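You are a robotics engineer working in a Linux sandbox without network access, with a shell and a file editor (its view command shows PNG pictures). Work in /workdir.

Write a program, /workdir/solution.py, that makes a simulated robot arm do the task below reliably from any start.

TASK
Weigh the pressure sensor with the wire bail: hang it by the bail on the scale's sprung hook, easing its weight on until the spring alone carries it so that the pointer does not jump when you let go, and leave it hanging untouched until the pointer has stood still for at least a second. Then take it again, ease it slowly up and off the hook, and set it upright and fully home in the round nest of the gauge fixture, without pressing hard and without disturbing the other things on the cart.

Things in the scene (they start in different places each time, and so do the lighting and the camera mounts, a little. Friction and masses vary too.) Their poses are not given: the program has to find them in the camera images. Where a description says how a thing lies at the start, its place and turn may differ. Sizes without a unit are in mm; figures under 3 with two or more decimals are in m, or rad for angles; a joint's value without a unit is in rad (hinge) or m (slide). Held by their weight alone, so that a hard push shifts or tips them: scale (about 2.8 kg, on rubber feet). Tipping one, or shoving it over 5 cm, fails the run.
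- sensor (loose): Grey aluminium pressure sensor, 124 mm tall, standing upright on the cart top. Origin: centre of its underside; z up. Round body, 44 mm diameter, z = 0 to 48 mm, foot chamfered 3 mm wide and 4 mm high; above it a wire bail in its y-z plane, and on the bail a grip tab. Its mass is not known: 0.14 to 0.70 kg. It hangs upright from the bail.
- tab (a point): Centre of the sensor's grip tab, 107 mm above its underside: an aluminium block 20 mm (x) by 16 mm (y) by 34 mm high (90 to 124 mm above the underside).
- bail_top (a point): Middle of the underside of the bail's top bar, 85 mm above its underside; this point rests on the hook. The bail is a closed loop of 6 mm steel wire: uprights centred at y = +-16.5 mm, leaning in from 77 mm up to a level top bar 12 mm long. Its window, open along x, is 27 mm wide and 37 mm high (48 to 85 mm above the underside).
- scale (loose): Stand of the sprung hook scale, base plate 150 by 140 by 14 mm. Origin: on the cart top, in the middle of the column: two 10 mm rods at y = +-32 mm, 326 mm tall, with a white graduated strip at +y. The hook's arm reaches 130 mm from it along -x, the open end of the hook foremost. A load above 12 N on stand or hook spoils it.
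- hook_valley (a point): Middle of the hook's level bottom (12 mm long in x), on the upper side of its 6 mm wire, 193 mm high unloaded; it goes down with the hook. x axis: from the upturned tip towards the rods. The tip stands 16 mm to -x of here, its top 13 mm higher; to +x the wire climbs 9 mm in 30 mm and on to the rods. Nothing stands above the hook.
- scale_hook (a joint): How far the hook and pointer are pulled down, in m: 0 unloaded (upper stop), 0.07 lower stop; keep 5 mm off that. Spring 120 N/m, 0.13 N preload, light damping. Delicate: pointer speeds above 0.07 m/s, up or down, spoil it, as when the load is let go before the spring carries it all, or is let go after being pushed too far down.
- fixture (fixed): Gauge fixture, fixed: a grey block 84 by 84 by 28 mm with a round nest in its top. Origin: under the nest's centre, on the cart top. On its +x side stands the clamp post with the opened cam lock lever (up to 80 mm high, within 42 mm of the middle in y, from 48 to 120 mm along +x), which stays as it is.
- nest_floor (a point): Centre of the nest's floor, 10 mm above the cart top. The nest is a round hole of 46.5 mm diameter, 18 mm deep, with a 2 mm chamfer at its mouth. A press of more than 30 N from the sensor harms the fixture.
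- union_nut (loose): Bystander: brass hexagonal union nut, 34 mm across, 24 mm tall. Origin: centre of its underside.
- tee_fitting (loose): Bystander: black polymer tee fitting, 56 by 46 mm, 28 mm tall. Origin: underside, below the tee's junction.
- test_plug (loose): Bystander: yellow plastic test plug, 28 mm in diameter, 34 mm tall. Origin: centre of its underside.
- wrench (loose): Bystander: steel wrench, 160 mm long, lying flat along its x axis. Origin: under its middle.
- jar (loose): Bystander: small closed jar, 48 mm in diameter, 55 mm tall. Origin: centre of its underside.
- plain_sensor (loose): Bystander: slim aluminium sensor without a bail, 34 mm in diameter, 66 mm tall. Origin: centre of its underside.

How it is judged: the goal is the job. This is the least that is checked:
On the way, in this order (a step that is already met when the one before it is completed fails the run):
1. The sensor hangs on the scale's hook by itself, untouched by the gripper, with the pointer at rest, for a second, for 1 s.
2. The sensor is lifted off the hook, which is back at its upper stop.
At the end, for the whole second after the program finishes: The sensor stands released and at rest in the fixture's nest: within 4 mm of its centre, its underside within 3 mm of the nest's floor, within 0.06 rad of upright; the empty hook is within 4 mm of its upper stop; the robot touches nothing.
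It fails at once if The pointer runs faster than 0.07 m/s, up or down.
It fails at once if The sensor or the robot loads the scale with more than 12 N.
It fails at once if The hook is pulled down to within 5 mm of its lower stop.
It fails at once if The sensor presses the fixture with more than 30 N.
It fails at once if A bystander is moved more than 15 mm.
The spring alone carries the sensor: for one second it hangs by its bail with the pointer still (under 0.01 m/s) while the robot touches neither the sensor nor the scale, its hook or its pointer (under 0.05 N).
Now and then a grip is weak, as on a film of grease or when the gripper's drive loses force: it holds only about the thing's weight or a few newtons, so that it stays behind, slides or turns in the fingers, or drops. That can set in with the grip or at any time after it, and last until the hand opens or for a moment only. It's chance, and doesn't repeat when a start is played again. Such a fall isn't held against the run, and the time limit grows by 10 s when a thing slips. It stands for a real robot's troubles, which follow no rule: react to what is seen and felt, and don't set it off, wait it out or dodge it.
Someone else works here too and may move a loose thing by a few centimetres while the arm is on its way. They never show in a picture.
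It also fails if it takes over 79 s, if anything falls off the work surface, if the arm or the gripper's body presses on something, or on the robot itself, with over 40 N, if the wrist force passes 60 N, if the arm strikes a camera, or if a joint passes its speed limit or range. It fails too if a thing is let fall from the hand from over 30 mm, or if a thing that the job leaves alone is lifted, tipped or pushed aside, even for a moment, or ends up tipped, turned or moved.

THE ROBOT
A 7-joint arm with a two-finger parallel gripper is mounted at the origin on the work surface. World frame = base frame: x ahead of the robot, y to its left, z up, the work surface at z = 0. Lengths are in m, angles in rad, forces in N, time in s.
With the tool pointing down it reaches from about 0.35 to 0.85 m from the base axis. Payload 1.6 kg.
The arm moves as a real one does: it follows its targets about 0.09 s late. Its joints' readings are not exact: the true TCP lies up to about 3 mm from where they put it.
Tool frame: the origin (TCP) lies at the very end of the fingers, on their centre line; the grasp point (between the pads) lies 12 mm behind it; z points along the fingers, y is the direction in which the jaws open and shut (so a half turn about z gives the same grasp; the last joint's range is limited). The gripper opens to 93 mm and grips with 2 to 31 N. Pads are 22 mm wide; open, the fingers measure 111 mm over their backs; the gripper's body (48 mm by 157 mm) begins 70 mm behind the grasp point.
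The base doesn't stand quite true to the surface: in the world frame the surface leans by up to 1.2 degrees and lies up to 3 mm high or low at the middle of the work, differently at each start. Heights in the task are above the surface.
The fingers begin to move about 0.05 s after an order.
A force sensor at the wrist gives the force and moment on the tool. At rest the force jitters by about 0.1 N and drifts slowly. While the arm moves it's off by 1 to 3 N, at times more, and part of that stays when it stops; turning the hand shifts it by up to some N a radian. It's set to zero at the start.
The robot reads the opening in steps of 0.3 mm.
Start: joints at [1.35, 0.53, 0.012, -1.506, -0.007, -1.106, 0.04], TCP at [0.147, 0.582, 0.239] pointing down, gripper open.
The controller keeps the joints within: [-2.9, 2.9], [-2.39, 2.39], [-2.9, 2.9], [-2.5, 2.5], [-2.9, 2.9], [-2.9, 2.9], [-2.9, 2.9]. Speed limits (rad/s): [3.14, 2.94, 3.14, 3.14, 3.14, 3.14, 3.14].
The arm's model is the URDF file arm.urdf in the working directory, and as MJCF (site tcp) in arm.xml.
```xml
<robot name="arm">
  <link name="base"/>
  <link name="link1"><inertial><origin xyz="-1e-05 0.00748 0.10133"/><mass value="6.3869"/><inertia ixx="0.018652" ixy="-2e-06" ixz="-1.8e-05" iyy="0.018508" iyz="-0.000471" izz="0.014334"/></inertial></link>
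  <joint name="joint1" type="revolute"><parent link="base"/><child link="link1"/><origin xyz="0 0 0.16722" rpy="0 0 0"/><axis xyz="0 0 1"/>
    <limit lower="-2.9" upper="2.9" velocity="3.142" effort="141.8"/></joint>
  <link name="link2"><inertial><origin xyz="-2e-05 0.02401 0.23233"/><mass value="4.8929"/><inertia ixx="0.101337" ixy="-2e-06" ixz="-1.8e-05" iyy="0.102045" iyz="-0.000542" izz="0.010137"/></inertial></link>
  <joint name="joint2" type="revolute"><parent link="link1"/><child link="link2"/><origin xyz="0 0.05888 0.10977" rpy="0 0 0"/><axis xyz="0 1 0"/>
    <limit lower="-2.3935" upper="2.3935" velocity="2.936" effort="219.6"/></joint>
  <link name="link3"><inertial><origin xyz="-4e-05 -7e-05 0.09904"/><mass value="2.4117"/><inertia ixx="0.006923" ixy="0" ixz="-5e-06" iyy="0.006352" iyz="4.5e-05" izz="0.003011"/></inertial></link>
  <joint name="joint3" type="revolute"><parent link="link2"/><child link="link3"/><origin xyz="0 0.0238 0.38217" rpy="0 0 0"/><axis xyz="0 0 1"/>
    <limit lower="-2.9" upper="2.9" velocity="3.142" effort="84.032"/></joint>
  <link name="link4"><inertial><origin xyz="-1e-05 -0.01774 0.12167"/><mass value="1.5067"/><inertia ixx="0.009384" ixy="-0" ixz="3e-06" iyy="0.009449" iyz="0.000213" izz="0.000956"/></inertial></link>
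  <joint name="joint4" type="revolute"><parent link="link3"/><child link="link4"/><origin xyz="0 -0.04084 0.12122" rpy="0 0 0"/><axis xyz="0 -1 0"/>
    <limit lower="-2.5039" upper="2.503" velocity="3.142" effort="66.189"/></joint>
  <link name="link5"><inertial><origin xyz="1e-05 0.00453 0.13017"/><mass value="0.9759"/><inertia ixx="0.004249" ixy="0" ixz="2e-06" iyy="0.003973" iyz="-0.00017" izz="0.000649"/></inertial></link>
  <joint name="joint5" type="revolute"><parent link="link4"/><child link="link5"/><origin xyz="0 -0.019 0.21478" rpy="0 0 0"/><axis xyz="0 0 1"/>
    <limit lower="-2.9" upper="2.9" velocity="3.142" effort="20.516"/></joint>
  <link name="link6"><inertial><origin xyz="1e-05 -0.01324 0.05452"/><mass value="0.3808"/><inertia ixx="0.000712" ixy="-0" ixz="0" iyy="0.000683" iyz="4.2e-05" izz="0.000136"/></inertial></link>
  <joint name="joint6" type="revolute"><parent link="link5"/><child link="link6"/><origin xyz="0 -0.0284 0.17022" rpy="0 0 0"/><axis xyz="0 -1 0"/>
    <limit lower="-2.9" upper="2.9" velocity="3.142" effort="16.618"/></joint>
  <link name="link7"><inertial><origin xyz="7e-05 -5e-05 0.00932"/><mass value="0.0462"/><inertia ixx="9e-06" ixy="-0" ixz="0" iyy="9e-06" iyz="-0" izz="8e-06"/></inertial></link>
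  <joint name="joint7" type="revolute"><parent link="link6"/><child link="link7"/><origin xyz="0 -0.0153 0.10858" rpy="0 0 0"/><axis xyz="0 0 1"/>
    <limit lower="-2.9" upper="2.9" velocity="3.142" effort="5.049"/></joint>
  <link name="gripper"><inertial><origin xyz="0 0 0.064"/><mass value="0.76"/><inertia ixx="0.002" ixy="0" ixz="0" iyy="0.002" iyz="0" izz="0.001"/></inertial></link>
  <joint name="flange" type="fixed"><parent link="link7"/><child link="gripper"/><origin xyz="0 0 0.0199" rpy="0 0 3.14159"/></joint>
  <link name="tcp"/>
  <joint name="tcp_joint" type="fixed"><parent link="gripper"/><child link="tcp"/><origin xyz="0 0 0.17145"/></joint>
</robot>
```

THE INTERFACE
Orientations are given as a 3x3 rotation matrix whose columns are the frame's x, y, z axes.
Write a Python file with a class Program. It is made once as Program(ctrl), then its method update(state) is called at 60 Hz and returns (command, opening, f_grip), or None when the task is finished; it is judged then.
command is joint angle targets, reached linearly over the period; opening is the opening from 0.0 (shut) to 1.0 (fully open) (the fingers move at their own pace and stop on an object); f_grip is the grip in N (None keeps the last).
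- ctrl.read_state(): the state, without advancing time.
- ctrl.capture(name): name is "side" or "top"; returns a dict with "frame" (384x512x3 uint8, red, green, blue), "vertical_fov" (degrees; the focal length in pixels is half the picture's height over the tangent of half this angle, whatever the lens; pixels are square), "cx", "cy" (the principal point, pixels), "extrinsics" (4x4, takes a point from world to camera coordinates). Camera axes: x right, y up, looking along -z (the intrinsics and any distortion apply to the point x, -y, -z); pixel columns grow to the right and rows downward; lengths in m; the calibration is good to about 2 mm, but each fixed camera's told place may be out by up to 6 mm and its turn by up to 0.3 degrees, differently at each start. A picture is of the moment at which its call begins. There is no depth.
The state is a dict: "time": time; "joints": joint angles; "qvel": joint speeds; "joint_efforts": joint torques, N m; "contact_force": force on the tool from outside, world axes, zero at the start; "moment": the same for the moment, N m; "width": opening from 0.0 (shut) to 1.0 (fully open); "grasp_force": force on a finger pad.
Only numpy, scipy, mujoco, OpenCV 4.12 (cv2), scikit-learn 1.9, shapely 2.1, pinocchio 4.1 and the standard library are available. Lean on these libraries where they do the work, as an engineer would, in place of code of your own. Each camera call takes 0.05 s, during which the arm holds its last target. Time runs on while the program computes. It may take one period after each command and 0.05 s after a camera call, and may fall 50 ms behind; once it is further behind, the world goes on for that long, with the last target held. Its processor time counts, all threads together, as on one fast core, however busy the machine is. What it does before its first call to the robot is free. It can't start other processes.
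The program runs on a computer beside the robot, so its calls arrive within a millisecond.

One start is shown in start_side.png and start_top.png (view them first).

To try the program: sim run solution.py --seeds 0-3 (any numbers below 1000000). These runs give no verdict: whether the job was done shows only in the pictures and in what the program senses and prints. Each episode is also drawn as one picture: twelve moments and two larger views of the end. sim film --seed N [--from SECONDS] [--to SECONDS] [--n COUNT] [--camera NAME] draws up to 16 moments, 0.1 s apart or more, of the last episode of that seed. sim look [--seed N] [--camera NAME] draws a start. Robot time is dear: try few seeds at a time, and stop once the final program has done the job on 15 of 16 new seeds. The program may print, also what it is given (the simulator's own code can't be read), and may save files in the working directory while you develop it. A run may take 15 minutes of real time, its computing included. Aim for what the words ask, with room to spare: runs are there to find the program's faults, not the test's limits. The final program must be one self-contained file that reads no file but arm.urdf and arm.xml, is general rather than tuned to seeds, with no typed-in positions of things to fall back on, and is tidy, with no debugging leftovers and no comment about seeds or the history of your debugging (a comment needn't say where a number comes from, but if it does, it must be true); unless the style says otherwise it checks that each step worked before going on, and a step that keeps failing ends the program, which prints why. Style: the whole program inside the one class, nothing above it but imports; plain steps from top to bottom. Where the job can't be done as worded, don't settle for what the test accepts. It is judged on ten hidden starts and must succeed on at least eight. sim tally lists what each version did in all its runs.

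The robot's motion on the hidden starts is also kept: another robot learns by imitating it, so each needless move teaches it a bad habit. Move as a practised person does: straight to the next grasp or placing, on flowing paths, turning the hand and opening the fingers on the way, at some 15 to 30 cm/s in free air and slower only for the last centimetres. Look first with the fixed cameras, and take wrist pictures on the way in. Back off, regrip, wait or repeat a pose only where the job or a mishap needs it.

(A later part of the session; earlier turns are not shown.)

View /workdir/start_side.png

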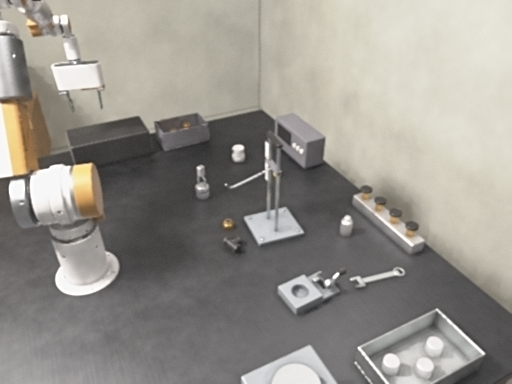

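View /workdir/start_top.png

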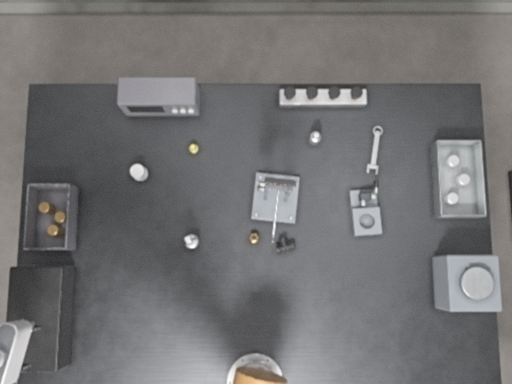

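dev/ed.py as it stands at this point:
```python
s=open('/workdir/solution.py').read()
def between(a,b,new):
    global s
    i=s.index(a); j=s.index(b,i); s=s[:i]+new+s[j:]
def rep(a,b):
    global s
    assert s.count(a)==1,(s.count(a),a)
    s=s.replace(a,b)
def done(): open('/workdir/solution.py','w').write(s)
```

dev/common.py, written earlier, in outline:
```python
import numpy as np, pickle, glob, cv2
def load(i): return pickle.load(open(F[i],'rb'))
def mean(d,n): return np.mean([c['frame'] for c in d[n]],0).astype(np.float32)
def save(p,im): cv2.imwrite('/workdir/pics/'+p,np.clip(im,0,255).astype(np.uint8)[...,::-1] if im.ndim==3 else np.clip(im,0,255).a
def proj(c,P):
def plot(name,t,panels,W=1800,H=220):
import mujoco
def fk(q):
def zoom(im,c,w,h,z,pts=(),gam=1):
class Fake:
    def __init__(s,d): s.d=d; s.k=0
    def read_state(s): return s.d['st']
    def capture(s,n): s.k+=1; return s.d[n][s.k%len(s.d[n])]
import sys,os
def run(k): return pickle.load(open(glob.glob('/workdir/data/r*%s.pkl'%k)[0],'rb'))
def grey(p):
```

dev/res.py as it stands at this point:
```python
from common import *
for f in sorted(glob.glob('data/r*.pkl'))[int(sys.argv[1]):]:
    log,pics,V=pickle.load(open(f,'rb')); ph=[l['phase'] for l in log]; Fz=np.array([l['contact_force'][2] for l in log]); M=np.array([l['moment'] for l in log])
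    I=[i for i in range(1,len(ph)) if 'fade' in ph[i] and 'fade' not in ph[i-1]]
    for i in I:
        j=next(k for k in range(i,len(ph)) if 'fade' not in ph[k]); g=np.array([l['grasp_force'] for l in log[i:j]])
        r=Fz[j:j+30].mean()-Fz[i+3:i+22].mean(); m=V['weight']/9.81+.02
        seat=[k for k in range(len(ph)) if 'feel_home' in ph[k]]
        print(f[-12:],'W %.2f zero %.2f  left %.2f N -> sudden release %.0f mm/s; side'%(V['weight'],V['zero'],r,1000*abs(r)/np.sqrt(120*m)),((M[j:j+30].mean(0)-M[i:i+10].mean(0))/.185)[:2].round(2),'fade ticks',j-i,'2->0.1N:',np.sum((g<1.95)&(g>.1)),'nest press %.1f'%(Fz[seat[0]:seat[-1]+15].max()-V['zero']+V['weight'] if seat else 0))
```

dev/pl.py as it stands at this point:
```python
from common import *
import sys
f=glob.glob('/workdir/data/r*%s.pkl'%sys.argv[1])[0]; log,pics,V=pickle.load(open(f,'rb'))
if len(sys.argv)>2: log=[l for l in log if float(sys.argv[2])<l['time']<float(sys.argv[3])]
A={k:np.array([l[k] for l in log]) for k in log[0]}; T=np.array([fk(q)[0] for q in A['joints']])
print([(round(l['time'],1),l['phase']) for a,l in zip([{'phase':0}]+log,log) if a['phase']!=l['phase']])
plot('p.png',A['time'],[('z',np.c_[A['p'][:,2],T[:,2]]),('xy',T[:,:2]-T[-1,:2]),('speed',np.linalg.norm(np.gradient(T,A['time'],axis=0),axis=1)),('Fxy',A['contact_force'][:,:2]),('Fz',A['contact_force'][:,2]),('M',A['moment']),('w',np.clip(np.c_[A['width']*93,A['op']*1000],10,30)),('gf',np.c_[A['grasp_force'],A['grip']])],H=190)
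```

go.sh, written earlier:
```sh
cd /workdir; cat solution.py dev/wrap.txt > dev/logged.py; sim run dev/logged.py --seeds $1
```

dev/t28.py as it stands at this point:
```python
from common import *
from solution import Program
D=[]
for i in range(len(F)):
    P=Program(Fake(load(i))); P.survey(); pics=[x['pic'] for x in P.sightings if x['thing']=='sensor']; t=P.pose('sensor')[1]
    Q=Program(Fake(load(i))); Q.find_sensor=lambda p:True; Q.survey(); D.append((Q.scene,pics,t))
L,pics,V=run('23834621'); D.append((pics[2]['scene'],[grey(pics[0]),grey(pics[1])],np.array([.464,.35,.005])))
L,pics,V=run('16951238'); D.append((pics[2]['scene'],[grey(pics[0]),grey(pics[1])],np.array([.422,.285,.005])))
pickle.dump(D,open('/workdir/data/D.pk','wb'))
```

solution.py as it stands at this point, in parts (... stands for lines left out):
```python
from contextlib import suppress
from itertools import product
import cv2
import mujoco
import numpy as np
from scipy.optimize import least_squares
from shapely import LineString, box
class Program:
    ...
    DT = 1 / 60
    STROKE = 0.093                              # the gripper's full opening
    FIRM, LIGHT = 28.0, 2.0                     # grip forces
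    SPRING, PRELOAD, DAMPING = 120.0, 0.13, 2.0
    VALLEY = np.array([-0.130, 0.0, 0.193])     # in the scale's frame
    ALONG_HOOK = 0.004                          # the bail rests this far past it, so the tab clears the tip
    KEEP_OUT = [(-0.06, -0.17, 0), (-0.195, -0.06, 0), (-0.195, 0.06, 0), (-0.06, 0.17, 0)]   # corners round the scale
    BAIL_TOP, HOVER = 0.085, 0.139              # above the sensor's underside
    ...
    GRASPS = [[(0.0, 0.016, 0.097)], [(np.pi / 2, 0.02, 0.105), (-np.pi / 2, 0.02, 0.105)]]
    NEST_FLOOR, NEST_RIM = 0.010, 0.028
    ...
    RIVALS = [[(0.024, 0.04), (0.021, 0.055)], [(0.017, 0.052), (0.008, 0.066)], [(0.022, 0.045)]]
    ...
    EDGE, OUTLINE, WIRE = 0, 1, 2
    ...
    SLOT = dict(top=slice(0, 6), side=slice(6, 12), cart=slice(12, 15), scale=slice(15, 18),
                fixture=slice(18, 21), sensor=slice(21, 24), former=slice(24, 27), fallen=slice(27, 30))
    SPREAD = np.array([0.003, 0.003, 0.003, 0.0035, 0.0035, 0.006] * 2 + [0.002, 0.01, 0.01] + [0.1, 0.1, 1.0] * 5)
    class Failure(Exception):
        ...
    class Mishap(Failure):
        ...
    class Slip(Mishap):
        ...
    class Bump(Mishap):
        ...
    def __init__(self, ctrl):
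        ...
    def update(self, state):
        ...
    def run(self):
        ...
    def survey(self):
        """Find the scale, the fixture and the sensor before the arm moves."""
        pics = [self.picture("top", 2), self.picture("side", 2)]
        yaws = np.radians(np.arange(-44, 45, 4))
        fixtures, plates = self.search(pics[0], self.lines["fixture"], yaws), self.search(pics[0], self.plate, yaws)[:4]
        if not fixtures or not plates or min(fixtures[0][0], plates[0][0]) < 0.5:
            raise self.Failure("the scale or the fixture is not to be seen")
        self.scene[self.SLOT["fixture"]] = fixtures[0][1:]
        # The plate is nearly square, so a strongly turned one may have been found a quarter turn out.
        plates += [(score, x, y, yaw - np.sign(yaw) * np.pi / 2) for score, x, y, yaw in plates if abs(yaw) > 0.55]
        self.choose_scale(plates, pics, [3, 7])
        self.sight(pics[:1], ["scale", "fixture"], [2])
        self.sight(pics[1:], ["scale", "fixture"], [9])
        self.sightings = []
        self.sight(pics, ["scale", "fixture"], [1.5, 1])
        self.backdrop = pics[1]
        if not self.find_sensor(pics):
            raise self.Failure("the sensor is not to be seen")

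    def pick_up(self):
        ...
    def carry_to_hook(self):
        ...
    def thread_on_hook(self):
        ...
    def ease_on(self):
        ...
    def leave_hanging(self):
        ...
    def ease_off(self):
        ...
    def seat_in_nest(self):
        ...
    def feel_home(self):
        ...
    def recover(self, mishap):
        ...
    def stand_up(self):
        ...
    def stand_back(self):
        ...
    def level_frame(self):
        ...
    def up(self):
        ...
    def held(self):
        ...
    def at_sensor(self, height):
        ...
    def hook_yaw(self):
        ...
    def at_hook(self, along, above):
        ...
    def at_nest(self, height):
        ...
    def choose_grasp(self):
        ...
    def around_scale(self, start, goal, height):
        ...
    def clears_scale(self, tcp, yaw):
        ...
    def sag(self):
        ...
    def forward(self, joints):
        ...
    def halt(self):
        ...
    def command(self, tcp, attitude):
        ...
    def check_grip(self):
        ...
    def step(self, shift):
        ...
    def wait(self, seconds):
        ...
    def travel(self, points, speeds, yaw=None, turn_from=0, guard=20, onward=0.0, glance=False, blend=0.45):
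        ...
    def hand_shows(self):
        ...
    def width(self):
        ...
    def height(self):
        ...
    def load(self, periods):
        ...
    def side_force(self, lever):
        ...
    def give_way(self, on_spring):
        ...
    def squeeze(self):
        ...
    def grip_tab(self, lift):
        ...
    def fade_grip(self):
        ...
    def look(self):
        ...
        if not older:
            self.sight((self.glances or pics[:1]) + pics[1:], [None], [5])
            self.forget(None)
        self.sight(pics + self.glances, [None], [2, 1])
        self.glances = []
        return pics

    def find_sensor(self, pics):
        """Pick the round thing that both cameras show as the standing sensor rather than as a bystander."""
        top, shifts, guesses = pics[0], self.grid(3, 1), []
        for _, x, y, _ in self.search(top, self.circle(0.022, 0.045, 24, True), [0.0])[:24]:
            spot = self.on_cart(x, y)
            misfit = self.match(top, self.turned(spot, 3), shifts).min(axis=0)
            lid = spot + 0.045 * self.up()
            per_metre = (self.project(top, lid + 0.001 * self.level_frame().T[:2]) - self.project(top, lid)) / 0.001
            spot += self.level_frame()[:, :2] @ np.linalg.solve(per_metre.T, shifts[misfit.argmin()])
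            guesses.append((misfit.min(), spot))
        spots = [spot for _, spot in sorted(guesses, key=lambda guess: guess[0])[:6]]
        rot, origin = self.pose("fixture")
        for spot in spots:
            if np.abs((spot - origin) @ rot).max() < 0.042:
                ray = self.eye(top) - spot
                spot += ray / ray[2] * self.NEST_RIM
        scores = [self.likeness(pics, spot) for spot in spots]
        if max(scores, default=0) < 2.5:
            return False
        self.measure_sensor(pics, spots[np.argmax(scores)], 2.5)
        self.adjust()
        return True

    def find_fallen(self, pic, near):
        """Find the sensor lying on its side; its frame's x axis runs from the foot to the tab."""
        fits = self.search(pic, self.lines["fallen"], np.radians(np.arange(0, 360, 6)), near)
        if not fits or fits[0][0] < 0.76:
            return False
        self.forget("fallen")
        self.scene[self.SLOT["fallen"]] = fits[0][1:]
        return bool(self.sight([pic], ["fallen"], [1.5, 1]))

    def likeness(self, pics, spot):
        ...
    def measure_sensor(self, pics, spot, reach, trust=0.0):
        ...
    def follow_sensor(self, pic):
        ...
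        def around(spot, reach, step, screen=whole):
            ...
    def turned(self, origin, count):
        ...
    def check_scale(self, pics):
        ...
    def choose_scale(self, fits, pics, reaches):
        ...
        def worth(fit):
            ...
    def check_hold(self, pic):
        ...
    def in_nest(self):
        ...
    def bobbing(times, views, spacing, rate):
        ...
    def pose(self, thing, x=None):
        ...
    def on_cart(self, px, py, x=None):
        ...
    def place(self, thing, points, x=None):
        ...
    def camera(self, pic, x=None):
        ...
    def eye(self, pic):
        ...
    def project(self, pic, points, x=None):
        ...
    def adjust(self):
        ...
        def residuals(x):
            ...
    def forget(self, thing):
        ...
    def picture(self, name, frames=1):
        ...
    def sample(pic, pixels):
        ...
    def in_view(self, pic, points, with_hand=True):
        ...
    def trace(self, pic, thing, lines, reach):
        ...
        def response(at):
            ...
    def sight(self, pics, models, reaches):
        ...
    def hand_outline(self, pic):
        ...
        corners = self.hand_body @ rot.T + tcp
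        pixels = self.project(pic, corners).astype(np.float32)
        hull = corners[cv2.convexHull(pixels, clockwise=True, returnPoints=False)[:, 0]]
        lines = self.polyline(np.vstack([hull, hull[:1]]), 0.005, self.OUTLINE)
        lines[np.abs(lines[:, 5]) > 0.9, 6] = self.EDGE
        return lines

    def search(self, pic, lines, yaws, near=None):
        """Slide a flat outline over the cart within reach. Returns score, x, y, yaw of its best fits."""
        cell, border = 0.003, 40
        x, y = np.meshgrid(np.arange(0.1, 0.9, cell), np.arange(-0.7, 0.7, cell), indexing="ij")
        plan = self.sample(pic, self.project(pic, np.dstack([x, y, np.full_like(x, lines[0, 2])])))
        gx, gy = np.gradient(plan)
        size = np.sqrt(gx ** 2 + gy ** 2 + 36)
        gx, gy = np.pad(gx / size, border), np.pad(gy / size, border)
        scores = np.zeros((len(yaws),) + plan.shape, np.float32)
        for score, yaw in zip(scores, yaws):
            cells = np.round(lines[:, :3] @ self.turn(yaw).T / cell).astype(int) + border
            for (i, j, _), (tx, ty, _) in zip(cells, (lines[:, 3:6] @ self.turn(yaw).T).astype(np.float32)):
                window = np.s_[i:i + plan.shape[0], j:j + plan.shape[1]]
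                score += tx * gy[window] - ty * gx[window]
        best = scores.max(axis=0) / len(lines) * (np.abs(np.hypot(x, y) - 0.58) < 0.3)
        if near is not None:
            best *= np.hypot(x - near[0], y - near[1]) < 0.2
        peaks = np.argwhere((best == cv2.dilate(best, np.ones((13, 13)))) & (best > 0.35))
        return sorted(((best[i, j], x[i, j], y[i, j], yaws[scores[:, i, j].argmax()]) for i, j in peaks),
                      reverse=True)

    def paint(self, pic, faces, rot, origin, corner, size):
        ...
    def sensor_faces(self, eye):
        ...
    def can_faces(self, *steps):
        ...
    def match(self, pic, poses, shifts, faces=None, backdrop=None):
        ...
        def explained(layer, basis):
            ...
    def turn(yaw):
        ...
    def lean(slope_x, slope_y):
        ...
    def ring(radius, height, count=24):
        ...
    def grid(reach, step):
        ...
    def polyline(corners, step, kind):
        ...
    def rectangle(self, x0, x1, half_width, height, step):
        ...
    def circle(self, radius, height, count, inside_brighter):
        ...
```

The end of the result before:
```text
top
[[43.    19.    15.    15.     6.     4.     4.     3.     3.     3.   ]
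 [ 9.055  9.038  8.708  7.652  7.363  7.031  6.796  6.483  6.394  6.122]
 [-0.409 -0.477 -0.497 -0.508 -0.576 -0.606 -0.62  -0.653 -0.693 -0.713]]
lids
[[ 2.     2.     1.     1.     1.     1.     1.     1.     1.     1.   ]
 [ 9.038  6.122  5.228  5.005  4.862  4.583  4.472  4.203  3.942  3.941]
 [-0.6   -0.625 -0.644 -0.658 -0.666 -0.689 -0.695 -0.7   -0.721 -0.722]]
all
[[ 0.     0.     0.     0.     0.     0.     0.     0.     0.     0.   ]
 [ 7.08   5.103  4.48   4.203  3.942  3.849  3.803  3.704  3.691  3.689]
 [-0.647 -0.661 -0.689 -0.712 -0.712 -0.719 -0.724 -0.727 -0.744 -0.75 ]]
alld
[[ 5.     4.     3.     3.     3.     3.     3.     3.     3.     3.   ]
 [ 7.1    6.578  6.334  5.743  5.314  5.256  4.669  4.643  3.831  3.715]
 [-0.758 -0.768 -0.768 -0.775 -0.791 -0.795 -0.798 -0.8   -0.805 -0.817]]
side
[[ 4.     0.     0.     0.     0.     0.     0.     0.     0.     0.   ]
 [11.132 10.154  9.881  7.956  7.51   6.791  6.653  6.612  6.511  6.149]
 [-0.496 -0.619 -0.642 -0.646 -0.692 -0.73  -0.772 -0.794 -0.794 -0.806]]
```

```bash
cd /workdir/dev && cp ../solution.py v3.py && python - <<'E'
from ed import *
between("    def search(self, pic, lines","        if near is not None:",'''    def search(self, pics, outlines, yaws, near=None):
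        """Slide level outlines over the cart within reach. Returns score, x, y, yaw of their best fits."""
        cell, border = 0.003, 40
        x, y = np.meshgrid(np.arange(0.1, 0.9, cell), np.arange(-0.7, 0.7, cell), indexing="ij")
        cart = np.dstack(self.on_cart(x, y))
        scores = np.zeros((len(yaws),) + x.shape, np.float32)
        for pic, lines in product(pics, outlines):
            gx, gy = np.gradient(self.sample(pic, self.project(pic, cart + [0, 0, lines[0, 2]])))
            size = np.sqrt(gx ** 2 + gy ** 2 + 36) * len(lines) * len(pics) * len(outlines)
            gx, gy = np.pad(gx / size, border), np.pad(gy / size, border)
            for score, yaw in zip(scores, yaws):
                cells = np.round(lines[:, :3] @ self.turn(yaw).T / cell).astype(int) + border
                for (i, j, _), (tx, ty, _) in zip(cells, (lines[:, 3:6] @ self.turn(yaw).T).astype(np.float32)):
                    window = np.s_[i:i + x.shape[0], j:j + x.shape[1]]
                    score += tx * gy[window] - ty * gx[window]
        best = scores.max(axis=0) * (np.abs(np.hypot(x, y) - 0.58) < 0.3)
''')
rep("""        fixtures, plates = self.search(pics[0], self.lines["fixture"], yaws), self.search(pics[0], self.plate, yaws)[:4]
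""","""        fixtures = self.search(pics[:1], [self.lines["fixture"]], yaws)
        plates = self.search(pics[:1], [self.plate], yaws)[:4]
""")
rep("""self.search(pic, self.lines["fallen"], np""","""self.search([pic], [self.lines["fallen"]], np""")
between("    def find_sensor","        self.measure_sensor(pics, spots[np.argmax",'''    def find_sensor(self, pics):
        """Of the places where the cameras show a bright lid with a tab above it, pick the most like the sensor."""
        top, shifts, spots, scores = pics[0], self.grid(3, 1), [], []
        tops = [self.circle(0.022, 0.045, 24, True), self.circle(0.01, 0.124, 12, True)]
        rot, origin = self.pose("fixture")
        for score, x, y, _ in self.search(pics, tops, [0.0])[:6]:
            spot = self.on_cart(x, y)
            misfit = self.match(top, self.turned(spot, 3), shifts).min(axis=0)
            lid = spot + 0.045 * self.up()
            per_metre = (self.project(top, lid + 0.001 * self.level_frame().T[:2]) - self.project(top, lid)) / 0.001
            spot += self.level_frame()[:, :2] @ np.linalg.solve(per_metre.T, shifts[misfit.argmin()])
            if np.abs((spot - origin) @ rot).max() < 0.042:
                ray = self.eye(top) - spot
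                spot += ray / ray[2] * self.NEST_RIM
            spots.append(spot)
            scores.append(score + self.likeness(pics, spot) / 5)
        if max(scores, default=0) < 1.1:
            return False
''')
done()
E
cat > t30.py <<'E'
from common import *
from solution import Program
import time
D=pickle.load(open('/workdir/data/D.pk','rb')); o=[]
class Q(Program):
    def likeness(s,p,spot):
        v=super().likeness(p,spot); s.L.append(v); return v
    def search(s,*a):
        s.S=super().search(*a); return s.S
for i,(sc,pics,t) in enumerate(D):
    if i<120: P=Q(Fake(load(i))); P.L=[]; t0=time.process_time(); P.survey()
    else: P=Q(None); P.scene=sc.copy(); P.L=[]; t0=time.process_time(); P.adjust=lambda:0; P.find_sensor(pics)
    c=np.array(P.L)/5+[f[0] for f in P.S[:6]]; c=np.r_[c,0]
    o.append((c[0],c[1:].max(),c[0]-c[1:].max(),np.linalg.norm(P.pose('sensor')[1][:2]-t[:2])*1000,np.abs(P.scene[15:21]-sc[15:21]).max()*1000,time.process_time()-t0))
print(np.sort(o,0)[[0,1,2,3,-3,-2,-1]])
E
python t30.py
```

```text
[[1.551 0.    0.49  0.    0.    1.351]
 [1.578 0.17  0.525 0.    0.    1.382]
 [1.681 0.196 0.559 0.    0.087 1.458]
 [1.686 0.293 0.694 0.    0.115 1.472]
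 [2.422 1.257 1.962 1.05  3.72  2.437]
 [2.431 1.324 2.109 1.323 4.226 2.457]
 [2.477 1.365 2.145 1.48  4.573 2.536]]
```

```bash
cd /workdir/dev && sed -i 's/max(scores, default=0) < 1.1/max(scores, default=0) < 1.3/' ../solution.py && cat > t31.py <<'E'
from common import *
from solution import Program
D=pickle.load(open('/workdir/data/D.pk','rb')); P=Program(None); o=[]
for i,(sc,pics,t) in enumerate(D):
    P.scene=sc; top=pics[0]; g=lambda th,pts: np.median(P.sample(top,P.project(top,P.place(th,pts))[None]))
    f=P.search([top],[P.lines['fixture']],np.radians(np.arange(-44,45,4)))
    area=np.array([(x,y,0) for x in np.arange(.35,.65,.03) for y in np.arange(-.4,.4,.03)]); a=cv2.medianBlur(P.sample(top,P.project(top,area.reshape(-1,27,3))),3)
    o.append((i,g('fixture',P.rectangle(-.034,.034,.034,.028,.005)[:,:3]),g('fixture',P.rectangle(-.06,.06,.06,0,.005)[:,:3]),g('scale',P.rectangle(-.06,.06,.06,.014,.005)[:,:3]),g('scale',P.rectangle(-.09,.1,.09,0,.005)[:,:3]),a.max(),f[0][0]))
o=np.array(o); print(o[np.argsort(o[:,1]-o[:,2])[:8]]); print(o[np.argsort(o[:,3]-o[:,4])[:6]]); print(o[np.argsort(-o[:,5])[:12]]); print(np.sort(o[:,6])[:5])
E
python t31.py
```

```text
[[112.    167.828 140.18  147.011  98.034 188.354   0.896]
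 [ 42.    171.102 141.116 148.677 106.613 148.993   0.907]
 [ 71.    196.292 161.117 161.636  89.048 188.376   0.902]
 [ 15.    164.385 127.333 146.122 103.824 203.374   0.909]
 [ 48.    183.016 144.649 165.258 106.588 179.207   0.899]
 [ 29.    172.072 131.687 154.074  99.972 170.793   0.936]
 [ 50.    167.554 126.788 149.343  93.94  165.475   0.925]
 [114.    146.25  105.28  150.632  96.556 155.616   0.919]]
[[ 49.    160.567  88.396 172.513 150.29  174.609   0.962]
 [ 34.    168.281 104.869 170.078 146.179 169.131   0.954]
 [ 51.    157.851  94.848 165.139 135.873 163.401   0.954]
 [ 61.    160.132  82.833 176.038 146.737 172.417   0.965]
 [ 64.    156.568  90.234 167.732 138.408 155.528   0.964]
 [ 21.    161.745  85.303 160.463 131.106 165.263   0.957]]
[[ 41.    158.509  88.888 162.73  111.842 236.268   0.962]
 [ 76.    142.461  85.826 157.59   98.898 226.6     0.946]
 [101.    164.387  91.288 159.749  91.368 224.402   0.957]
 [120.    147.578  87.565 146.985  91.163 222.021   0.932]
 [ 28.    170.341  99.317 164.758  83.986 203.694   0.955]
 [ 15.    164.385 127.333 146.122 103.824 203.374   0.909]
 [ 67.    156.588  84.962 156.869  91.04  201.137   0.939]
 [ 80.    168.898 123.908 150.906  97.823 197.435   0.948]
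 [ 58.    167.184 119.714 152.887  92.075 193.691   0.924]
 [104.    169.325 123.417 150.877 102.441 192.739   0.941]
 [ 95.    160.596  96.494 157.039  96.277 192.249   0.941]
 [  6.    191.957 126.393 176.601 100.925 191.319   0.963]]
[0.896 0.899 0.902 0.907 0.907]
```

```bash
cd /workdir/dev && python - <<'E'
from ed import *
rep("""        fixtures = self.search(pics[:1], [self.lines["fixture"]], yaws)
""","""        fixtures = self.search(pics[:1], [self.lines["fixture"]], yaws)
        if not fixtures or fixtures[0][0] < 0.8:
            # Glare on the cart can hide the fixture's outline from the top camera.
            fixtures = sorted(fixtures + self.search(pics[1:], [self.lines["fixture"]], yaws), reverse=True)
""")
done()
E
cat > t32.py <<'E'
from common import *
from solution import Program
D=pickle.load(open('/workdir/data/D.pk','rb')); o=[]; rng=np.random.default_rng(0)
for i in range(0,120,2):
    sc,pics,t=D[i]; P=Program(None); P.scene=sc; d=load(i)
    c=P.project(pics[0],P.pose('fixture')[1]); v,u=np.mgrid[:384,:512]; w=np.exp(-(((u-c[0])**2+(v-c[1])**2)/45**2)**2)
    blk=np.zeros((384*4,512*4),np.uint8); pts=np.array([(x,y,z) for x in(-.042,.11) for y in(-.042,.042) for z in(0,.028)])
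    cv2.fillConvexPoly(blk,cv2.convexHull((P.project(pics[0],P.place('fixture',pts))*4+1.5).round().astype(np.int32)),1); blk=cv2.GaussianBlur(cv2.resize(blk.astype(np.float32),(512,384),interpolation=cv2.INTER_AREA),(0,0),.8)
    for s in d['top']:
        f=s['frame'].astype(float); lvl=f[int(c[1])-15:int(c[1])+15,int(c[0])-15:int(c[0])+15].max()*1.15; a=(w*(1-blk))[...,None]*.9; s['frame']=(f*(1-a)+a*lvl).clip(0,255).astype(np.uint8)
    Q=Program(Fake(d))
    try: Q.survey()
    except Program.Failure as e: print(i,e); continue
    o.append((np.linalg.norm(Q.scene[18:20]-sc[18:20])*1000,np.linalg.norm(Q.scene[15:17]-sc[15:17])*1000))
print(np.sort(o,0)[::-1].T.round(1))
E
python t32.py
```

```text
[[4.8 4.1 3.2 2.7 2.6 2.5 2.4 2.4 2.4 2.3 2.3 2.2 2.1 2.1 2.1 1.9 1.9 1.9 1.8 1.7 1.7 1.6 1.5 1.4 1.4 1.4 1.3 1.2 1.2 1.2 1.1 1.  0.9 0.8 0.8 0.7 0.7 0.7 0.7 0.7 0.6 0.6 0.6 0.6 0.5 0.5 0.5 0.5 0.5
  0.5 0.4 0.4 0.4 0.2 0.2 0.2 0.2 0.2 0.2 0.1]
 [3.4 2.  1.9 1.7 1.7 1.6 1.6 1.5 1.5 1.4 1.3 1.2 1.1 1.1 1.  1.  1.  0.9 0.9 0.9 0.9 0.9 0.9 0.9 0.9 0.8 0.8 0.8 0.7 0.7 0.7 0.7 0.7 0.7 0.6 0.6 0.6 0.6 0.6 0.6 0.5 0.4 0.4 0.4 0.4 0.4 0.4 0.3 0.3
  0.3 0.3 0.3 0.2 0.2 0.2 0.2 0.2 0.1 0.1 0.1]]
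```

```bash
cd /workdir && awk 'length>120{print FNR": "length}' solution.py; sim run solution.py --seeds 410,500-507 2>&1 | grep -v drawn
```

```text
seed 410: ran (27.12 s, 0.94 s of it while the program computed)
  peaks (forces smoothed over 0.04 s; joint_speed as a share of its limit): {'wrist_N': 9.24, 'joint_speed': 0.25}
  printed:
    The sensor weighs about 0.49 kg.
    Done: the sensor was weighed and stands in the nest.
seed 500: ran (26.17 s, 1.18 s of it while the program computed)
  peaks (forces smoothed over 0.04 s; joint_speed as a share of its limit): {'wrist_N': 8.66, 'joint_speed': 0.31}; upsets: ['sensor was moved 22 mm at 2.6 s']
  printed:
    The sensor weighs about 0.41 kg.
    Done: the sensor was weighed and stands in the nest.
seed 501: ran (30.38 s, 0.98 s of it while the program computed)
  peaks (forces smoothed over 0.04 s; joint_speed as a share of its limit): {'wrist_N': 6.18, 'joint_speed': 0.54}
  printed:
    The sensor weighs about 0.53 kg.
    Done: the sensor was weighed and stands in the nest.
seed 502: ran (27.98 s, 1.15 s of it while the program computed)
  peaks (forces smoothed over 0.04 s; joint_speed as a share of its limit): {'wrist_N': 6.03, 'joint_speed': 0.22}; upsets: ['sensor was moved 20 mm at 3.9 s']
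  printed:
    The sensor weighs about 0.48 kg.
    Done: the sensor was weighed and stands in the nest.
seed 503: ran (28.42 s, 1.0 s of it while the program computed)
  peaks (forces smoothed over 0.04 s; joint_speed as a share of its limit): {'wrist_N': 6.22, 'joint_speed': 0.15}
  printed:
    Mishap at 5.6 s: the grip gave way to 20 N.
    The sensor weighs about 0.41 kg.
    Done: the sensor was weighed and stands in the nest.
seed 504: ran (24.01 s, 1.04 s of it while the program computed)
  peaks (forces smoothed over 0.04 s; joint_speed as a share of its limit): {'wrist_N': 6.52, 'joint_speed': 0.22}
  printed:
    The sensor weighs about 0.13 kg.
    Done: the sensor was weighed and stands in the nest.
seed 505: ran (27.27 s, 0.88 s of it while the program computed)
  peaks (forces smoothed over 0.04 s; joint_speed as a share of its limit): {'wrist_N': 5.37, 'joint_speed': 0.47}
  printed:
    The sensor weighs about 0.42 kg.
    Done: the sensor was weighed and stands in the nest.
seed 506: ran (31.17 s, 1.24 s of it while the program computed)
  peaks (forces smoothed over 0.04 s; joint_speed as a share of its limit): {'wrist_N': 7.13, 'joint_speed': 0.24}; upsets: ['sensor was moved 34 mm at 4.4 s']
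  printed:
    The sensor weighs about 0.58 kg.
    Done: the sensor was weighed and stands in the nest.
seed 507: ran (26.13 s, 1.08 s of it while the program computed)
  peaks (forces smoothed over 0.04 s; joint_speed as a share of its limit): {'wrist_N': 4.42, 'joint_speed': 0.39}
  printed:
    The sensor weighs about 0.29 kg.
    Done: the sensor was weighed and stands in the nest.
9 run
```

```bash
cd /workdir && sim run solution.py --seeds 508-515 2>&1
```

```text
seed 508: ran (27.01 s, 1.21 s of it while the program computed)
  peaks (forces smoothed over 0.04 s; joint_speed as a share of its limit): {'wrist_N': 5.22, 'joint_speed': 0.6}; upsets: ['sensor was moved 34 mm at 4.3 s']
  printed:
    The sensor weighs about 0.34 kg.
    Done: the sensor was weighed and stands in the nest.
seed 509: ran (25.82 s, 1.06 s of it while the program computed)
  peaks (forces smoothed over 0.04 s; joint_speed as a share of its limit): {'wrist_N': 4.68, 'joint_speed': 0.34}
  printed:
    The sensor weighs about 0.36 kg.
    Done: the sensor was weighed and stands in the nest.
seed 510: ran (28.69 s, 1.07 s of it while the program computed)
  peaks (forces smoothed over 0.04 s; joint_speed as a share of its limit): {'wrist_N': 5.7, 'joint_speed': 0.28}
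  printed:
    The sensor weighs about 0.48 kg.
    Done: the sensor was weighed and stands in the nest.
seed 511: ran (29.72 s, 0.88 s of it while the program computed)
  peaks (forces smoothed over 0.04 s; joint_speed as a share of its limit): {'wrist_N': 6.78, 'joint_speed': 0.28}
  printed:
    The sensor weighs about 0.56 kg.
    Done: the sensor was weighed and stands in the nest.
seed 512: ran (28.08 s, 1.2 s of it while the program computed)
  peaks (forces smoothed over 0.04 s; joint_speed as a share of its limit): {'wrist_N': 6.58, 'joint_speed': 0.34}
  printed:
    The sensor weighs about 0.48 kg.
    Done: the sensor was weighed and stands in the nest.
seed 513: ran (29.27 s, 1.27 s of it while the program computed)
  peaks (forces smoothed over 0.04 s; joint_speed as a share of its limit): {'wrist_N': 7.37, 'joint_speed': 0.56}; upsets: ['sensor was moved 31 mm at 3.9 s']
  printed:
    The sensor weighs about 0.58 kg.
    Done: the sensor was weighed and stands in the nest.
seed 514: ran (27.78 s, 0.9 s of it while the program computed)
  peaks (forces smoothed over 0.04 s; joint_speed as a share of its limit): {'wrist_N': 5.91, 'joint_speed': 0.24}
  printed:
    The sensor weighs about 0.36 kg.
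    Done: the sensor was weighed and stands in the nest.
seed 515: ran (26.78 s, 0.87 s of it while the program computed)
  peaks (forces smoothed over 0.04 s; joint_speed as a share of its limit): {'wrist_N': 6.61, 'joint_speed': 0.2}
  printed:
    The sensor weighs about 0.55 kg.
    Done: the sensor was weighed and stands in the nest.
seed 508 drawn, picture: /workdir/pics/film_183_508.png
seed 509 drawn, picture: /workdir/pics/film_183_509.png
seed 510 drawn, picture: /workdir/pics/film_183_510.png
seed 511 drawn, picture: /workdir/pics/film_183_511.png
seed 512 drawn, picture: /workdir/pics/film_183_512.png
seed 513 drawn, picture: /workdir/pics/film_183_513.png
seed 514 drawn, picture: /workdir/pics/film_183_514.png
seed 515 drawn, picture: /workdir/pics/film_183_515.png
8 run
```

```bash
cd /workdir && python - <<'E'
import cv2,glob,numpy as np,os
ims=[]
for s in range(500,516):
    f=max(glob.glob(f'pics/film_*_{s}.png'),key=os.path.getmtime); im=cv2.imread(f)[675+40:675+400,600+120:600+540].copy(); cv2.putText(im,str(s),(5,20),0,.7,(0,255,255),2); ims.append(im)
cv2.imwrite('pics/ends.png',np.vstack([np.hstack(ims[k:k+4]) for k in range(0,16,4)]))
E
sh dev/go.sh 504 | grep -v '^    \['; cd dev; python res.py -1; python pl.py $(ls ../data/r*.pkl | tail -1 | grep -o '.\{8\}\.pkl' | cut -d. -f1) 9 18; cd ..; sim tally | tail -14
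```

View /workdir/pics/ends.png

View /workdir/pics/p.png

```text
seed 504: ran (23.88 s, 1.12 s of it while the program computed)
  peaks (forces smoothed over 0.04 s; joint_speed as a share of its limit): {'wrist_N': 7.01, 'joint_speed': 0.22}
  printed:
    hold [   0.    0. -101.]
    hang rel [ 3.999 -0.005 -4.526]
    The sensor weighs about 0.13 kg.
    hold [  0.5   0.  -96. ]
    seat rel [ 0.013 -0.    -0.046] bob [1.1 1.2 0.5 0.2 0.2 0.4]
    Done: the sensor was weighed and stands in the nest.
    47557341.pkl t=22.4 {'zero': 0.1409, 'weight': 1.2853, 'offset': [0.0005, 0.0, -0.096]}
seed 504 drawn, picture: /workdir/pics/film_184_504.png
1 run
47557341.pkl W 1.29 zero 0.14  left -0.09 N -> sudden release 22 mm/s; side [0.07 0.11] fade ticks 52 2->0.1N: 5 nest press 9.5
[(9.0, 'thread_on_hook/travel'), (9.6, 'ease_on/step'), (11.5, 'ease_on/fade_grip'), (12.4, 'leave_hanging/wait'), (12.6, 'leave_hanging'), (14.3, 'ease_off/grip_tab'), (15.1, 'ease_off/step'), (15.7, 'seat_in_nest/travel')]
versions 1-6: 38 runs
version 7, dev/logged.py: 3 runs, on seeds 8-10; peak wrist force 10 N, highest fall 81 mm, largest shift of a thing to be left alone 18 mm
version 8, dev/logged.py: 2 runs, on seeds 8,10; peak wrist force 6 N, highest fall 83 mm, largest shift of a thing to be left alone 14 mm
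version 9, dev/grab.py: 96 runs, on seeds 100-147,300-347; peak wrist force 0 N, highest fall 0 mm, largest shift of a thing to be left alone 0 mm
version 10, dev/logged.py: 3 runs, on seeds 17,128,135; peak wrist force 6 N, highest fall 0 mm, largest shift of a thing to be left alone 0 mm
version 11, dev/logged.py: 2 runs, on seeds 11-12; peak wrist force 8 N, highest fall 0 mm, largest shift of a thing to be left alone 0 mm
version 12, dev/logged.py: 1 runs, on seeds 13; peak wrist force 8 N, highest fall 0 mm, largest shift of a thing to be left alone 0 mm
version 13, solution.py: 6 runs, on seeds 200-205; peak wrist force 10 N, highest fall 0 mm, largest shift of a thing to be left alone 0 mm
version 14, dev/logged.py: 1 runs, on seeds 205; peak wrist force 6 N, highest fall 0 mm, largest shift of a thing to be left alone 0 mm
version 15, solution.py: 12 runs, on seeds 205,400-410; peak wrist force 8 N, highest fall 9 mm, largest shift of a thing to be left alone 0 mm
version 16, dev/logged.py: 2 runs, on seeds 404,410; peak wrist force 7 N, highest fall 0 mm, largest shift of a thing to be left alone 0 mm
version 17, solution.py as it stands: 17 runs, on seeds 410,500-515; peak wrist force 9 N, highest fall 0 mm, largest shift of a thing to be left alone 0 mm
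version 18, dev/logged.py: 1 runs, on seeds 504; peak wrist force 7 N, highest fall 0 mm, largest shift of a thing to be left alone 0 mm
```

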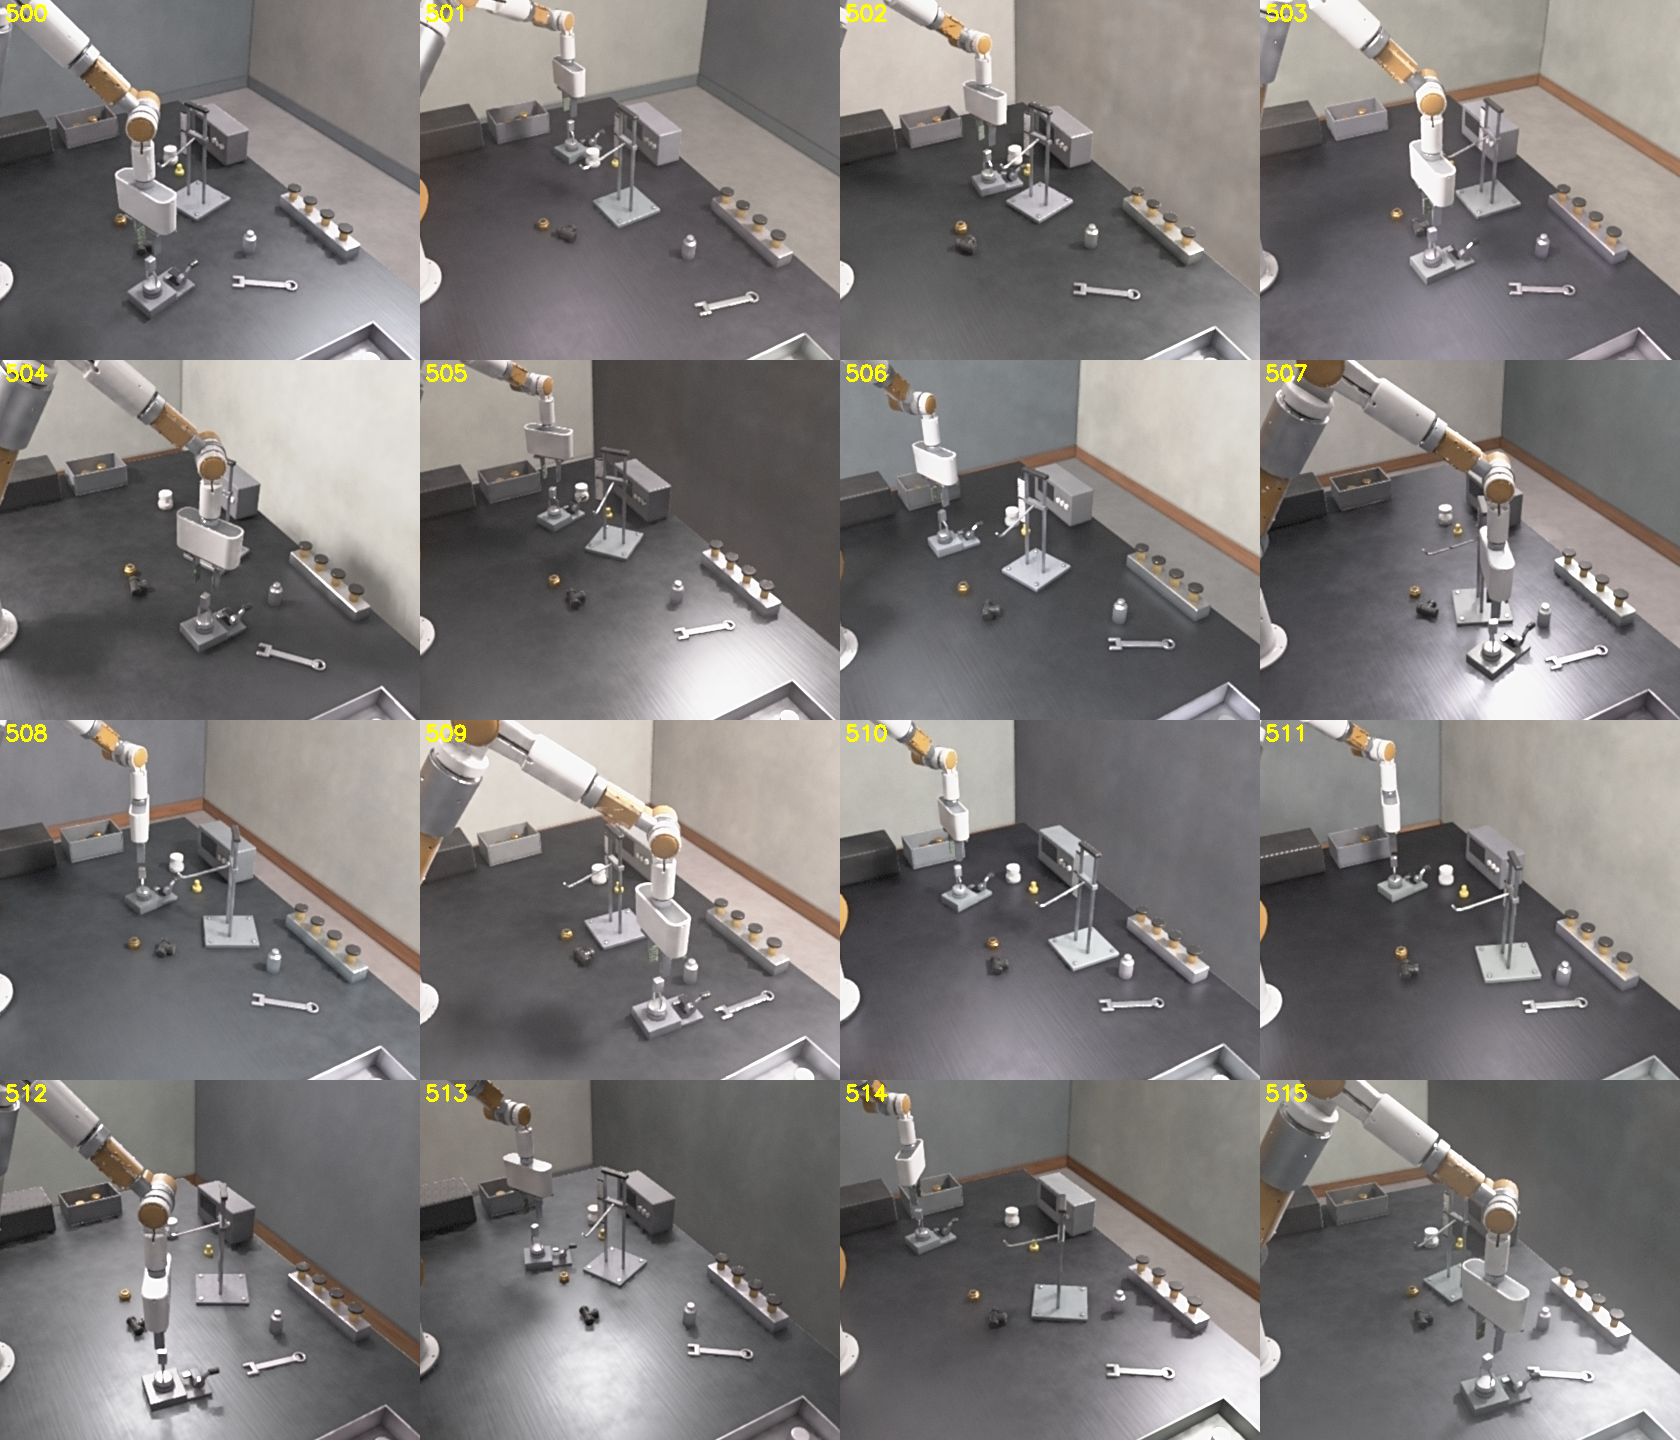

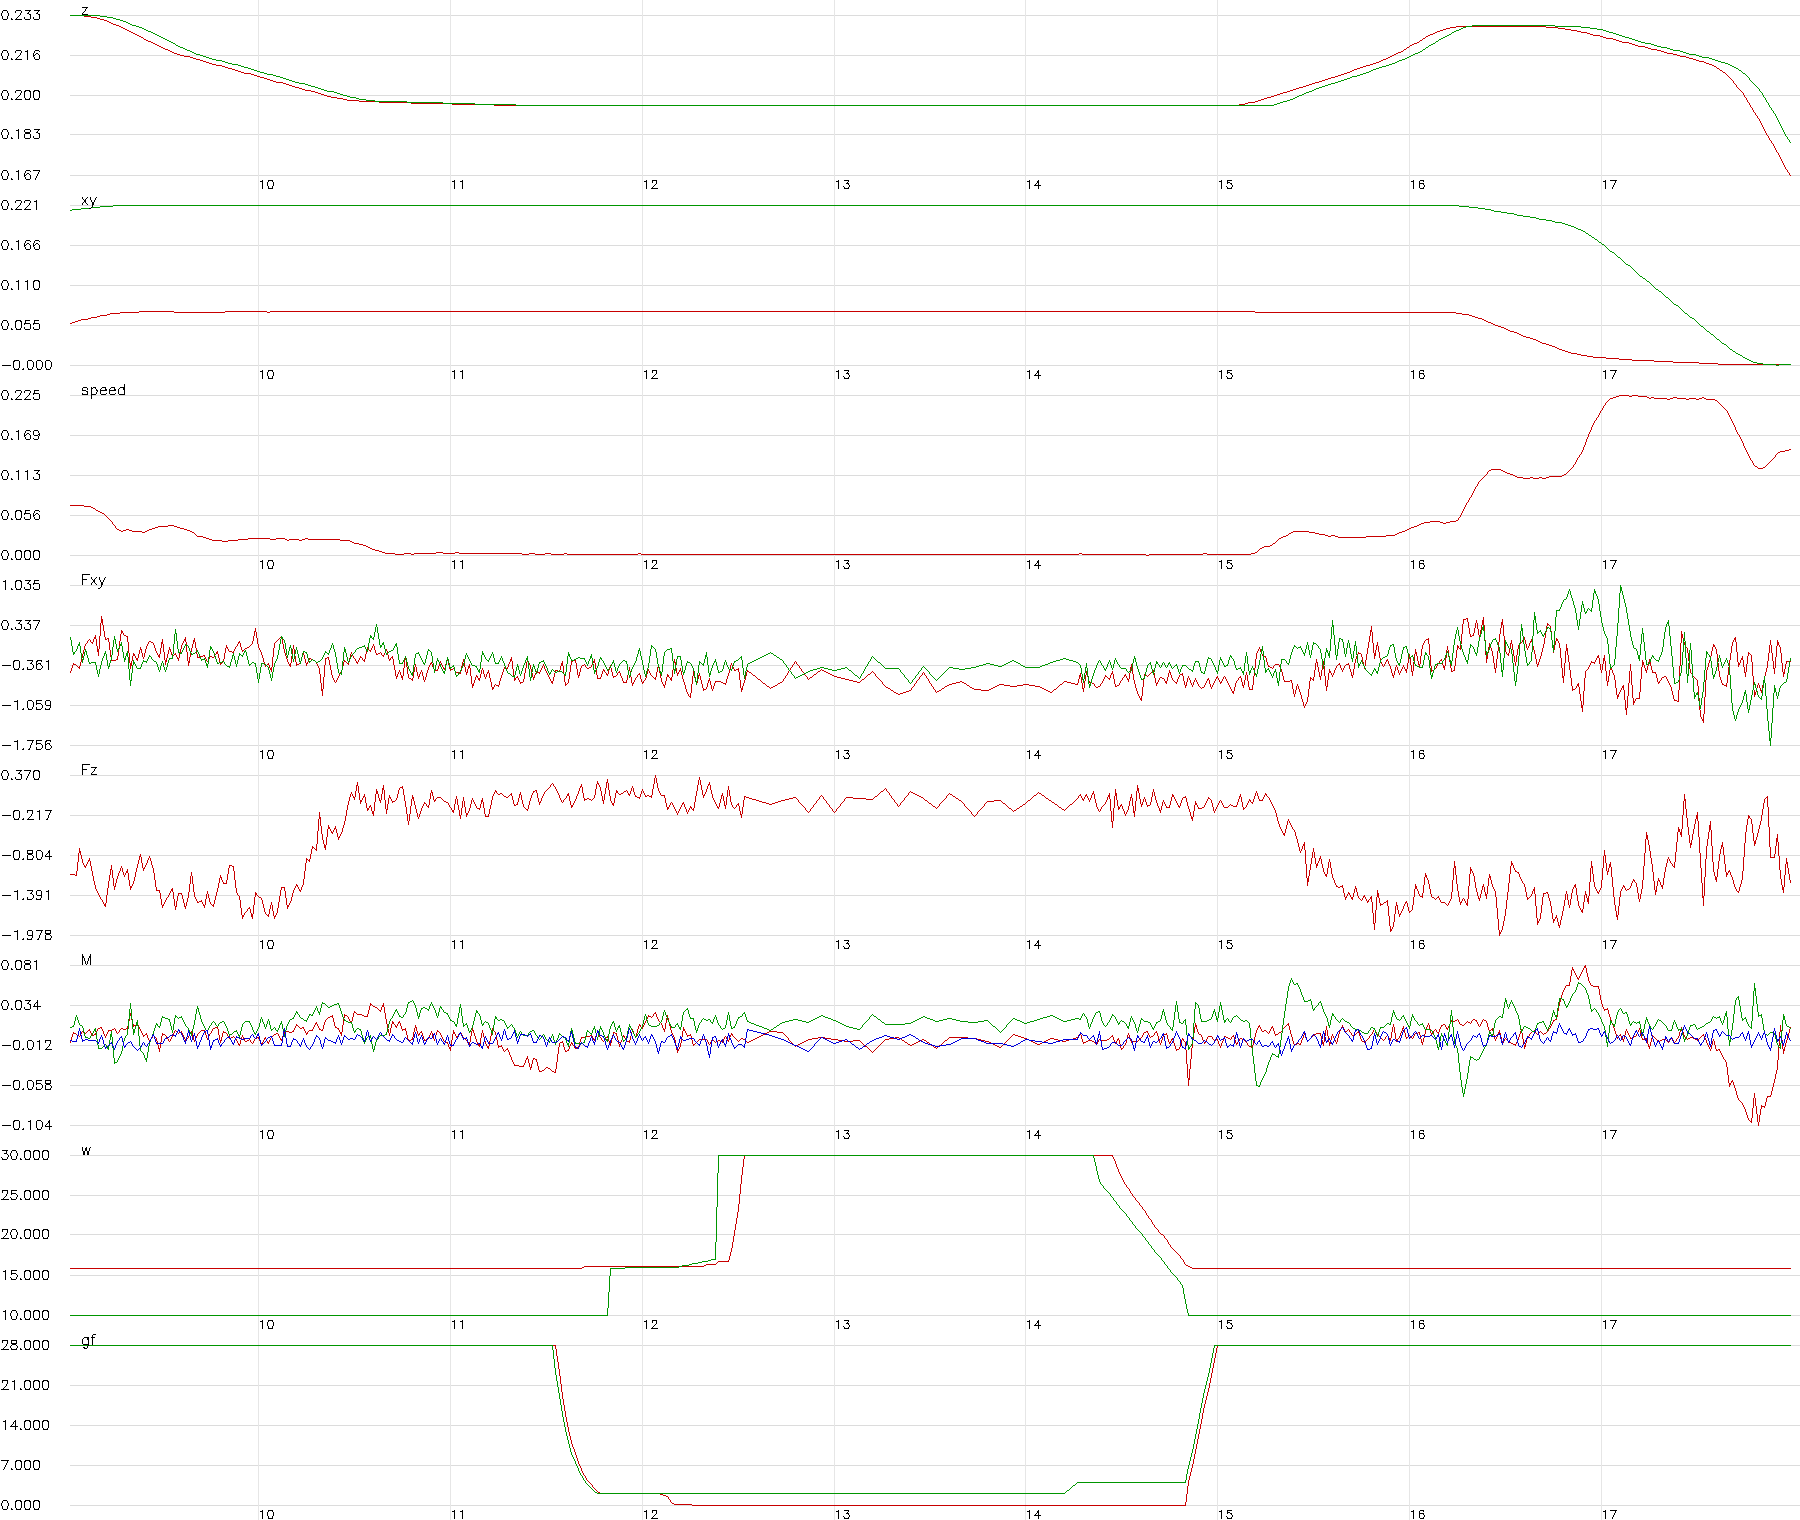

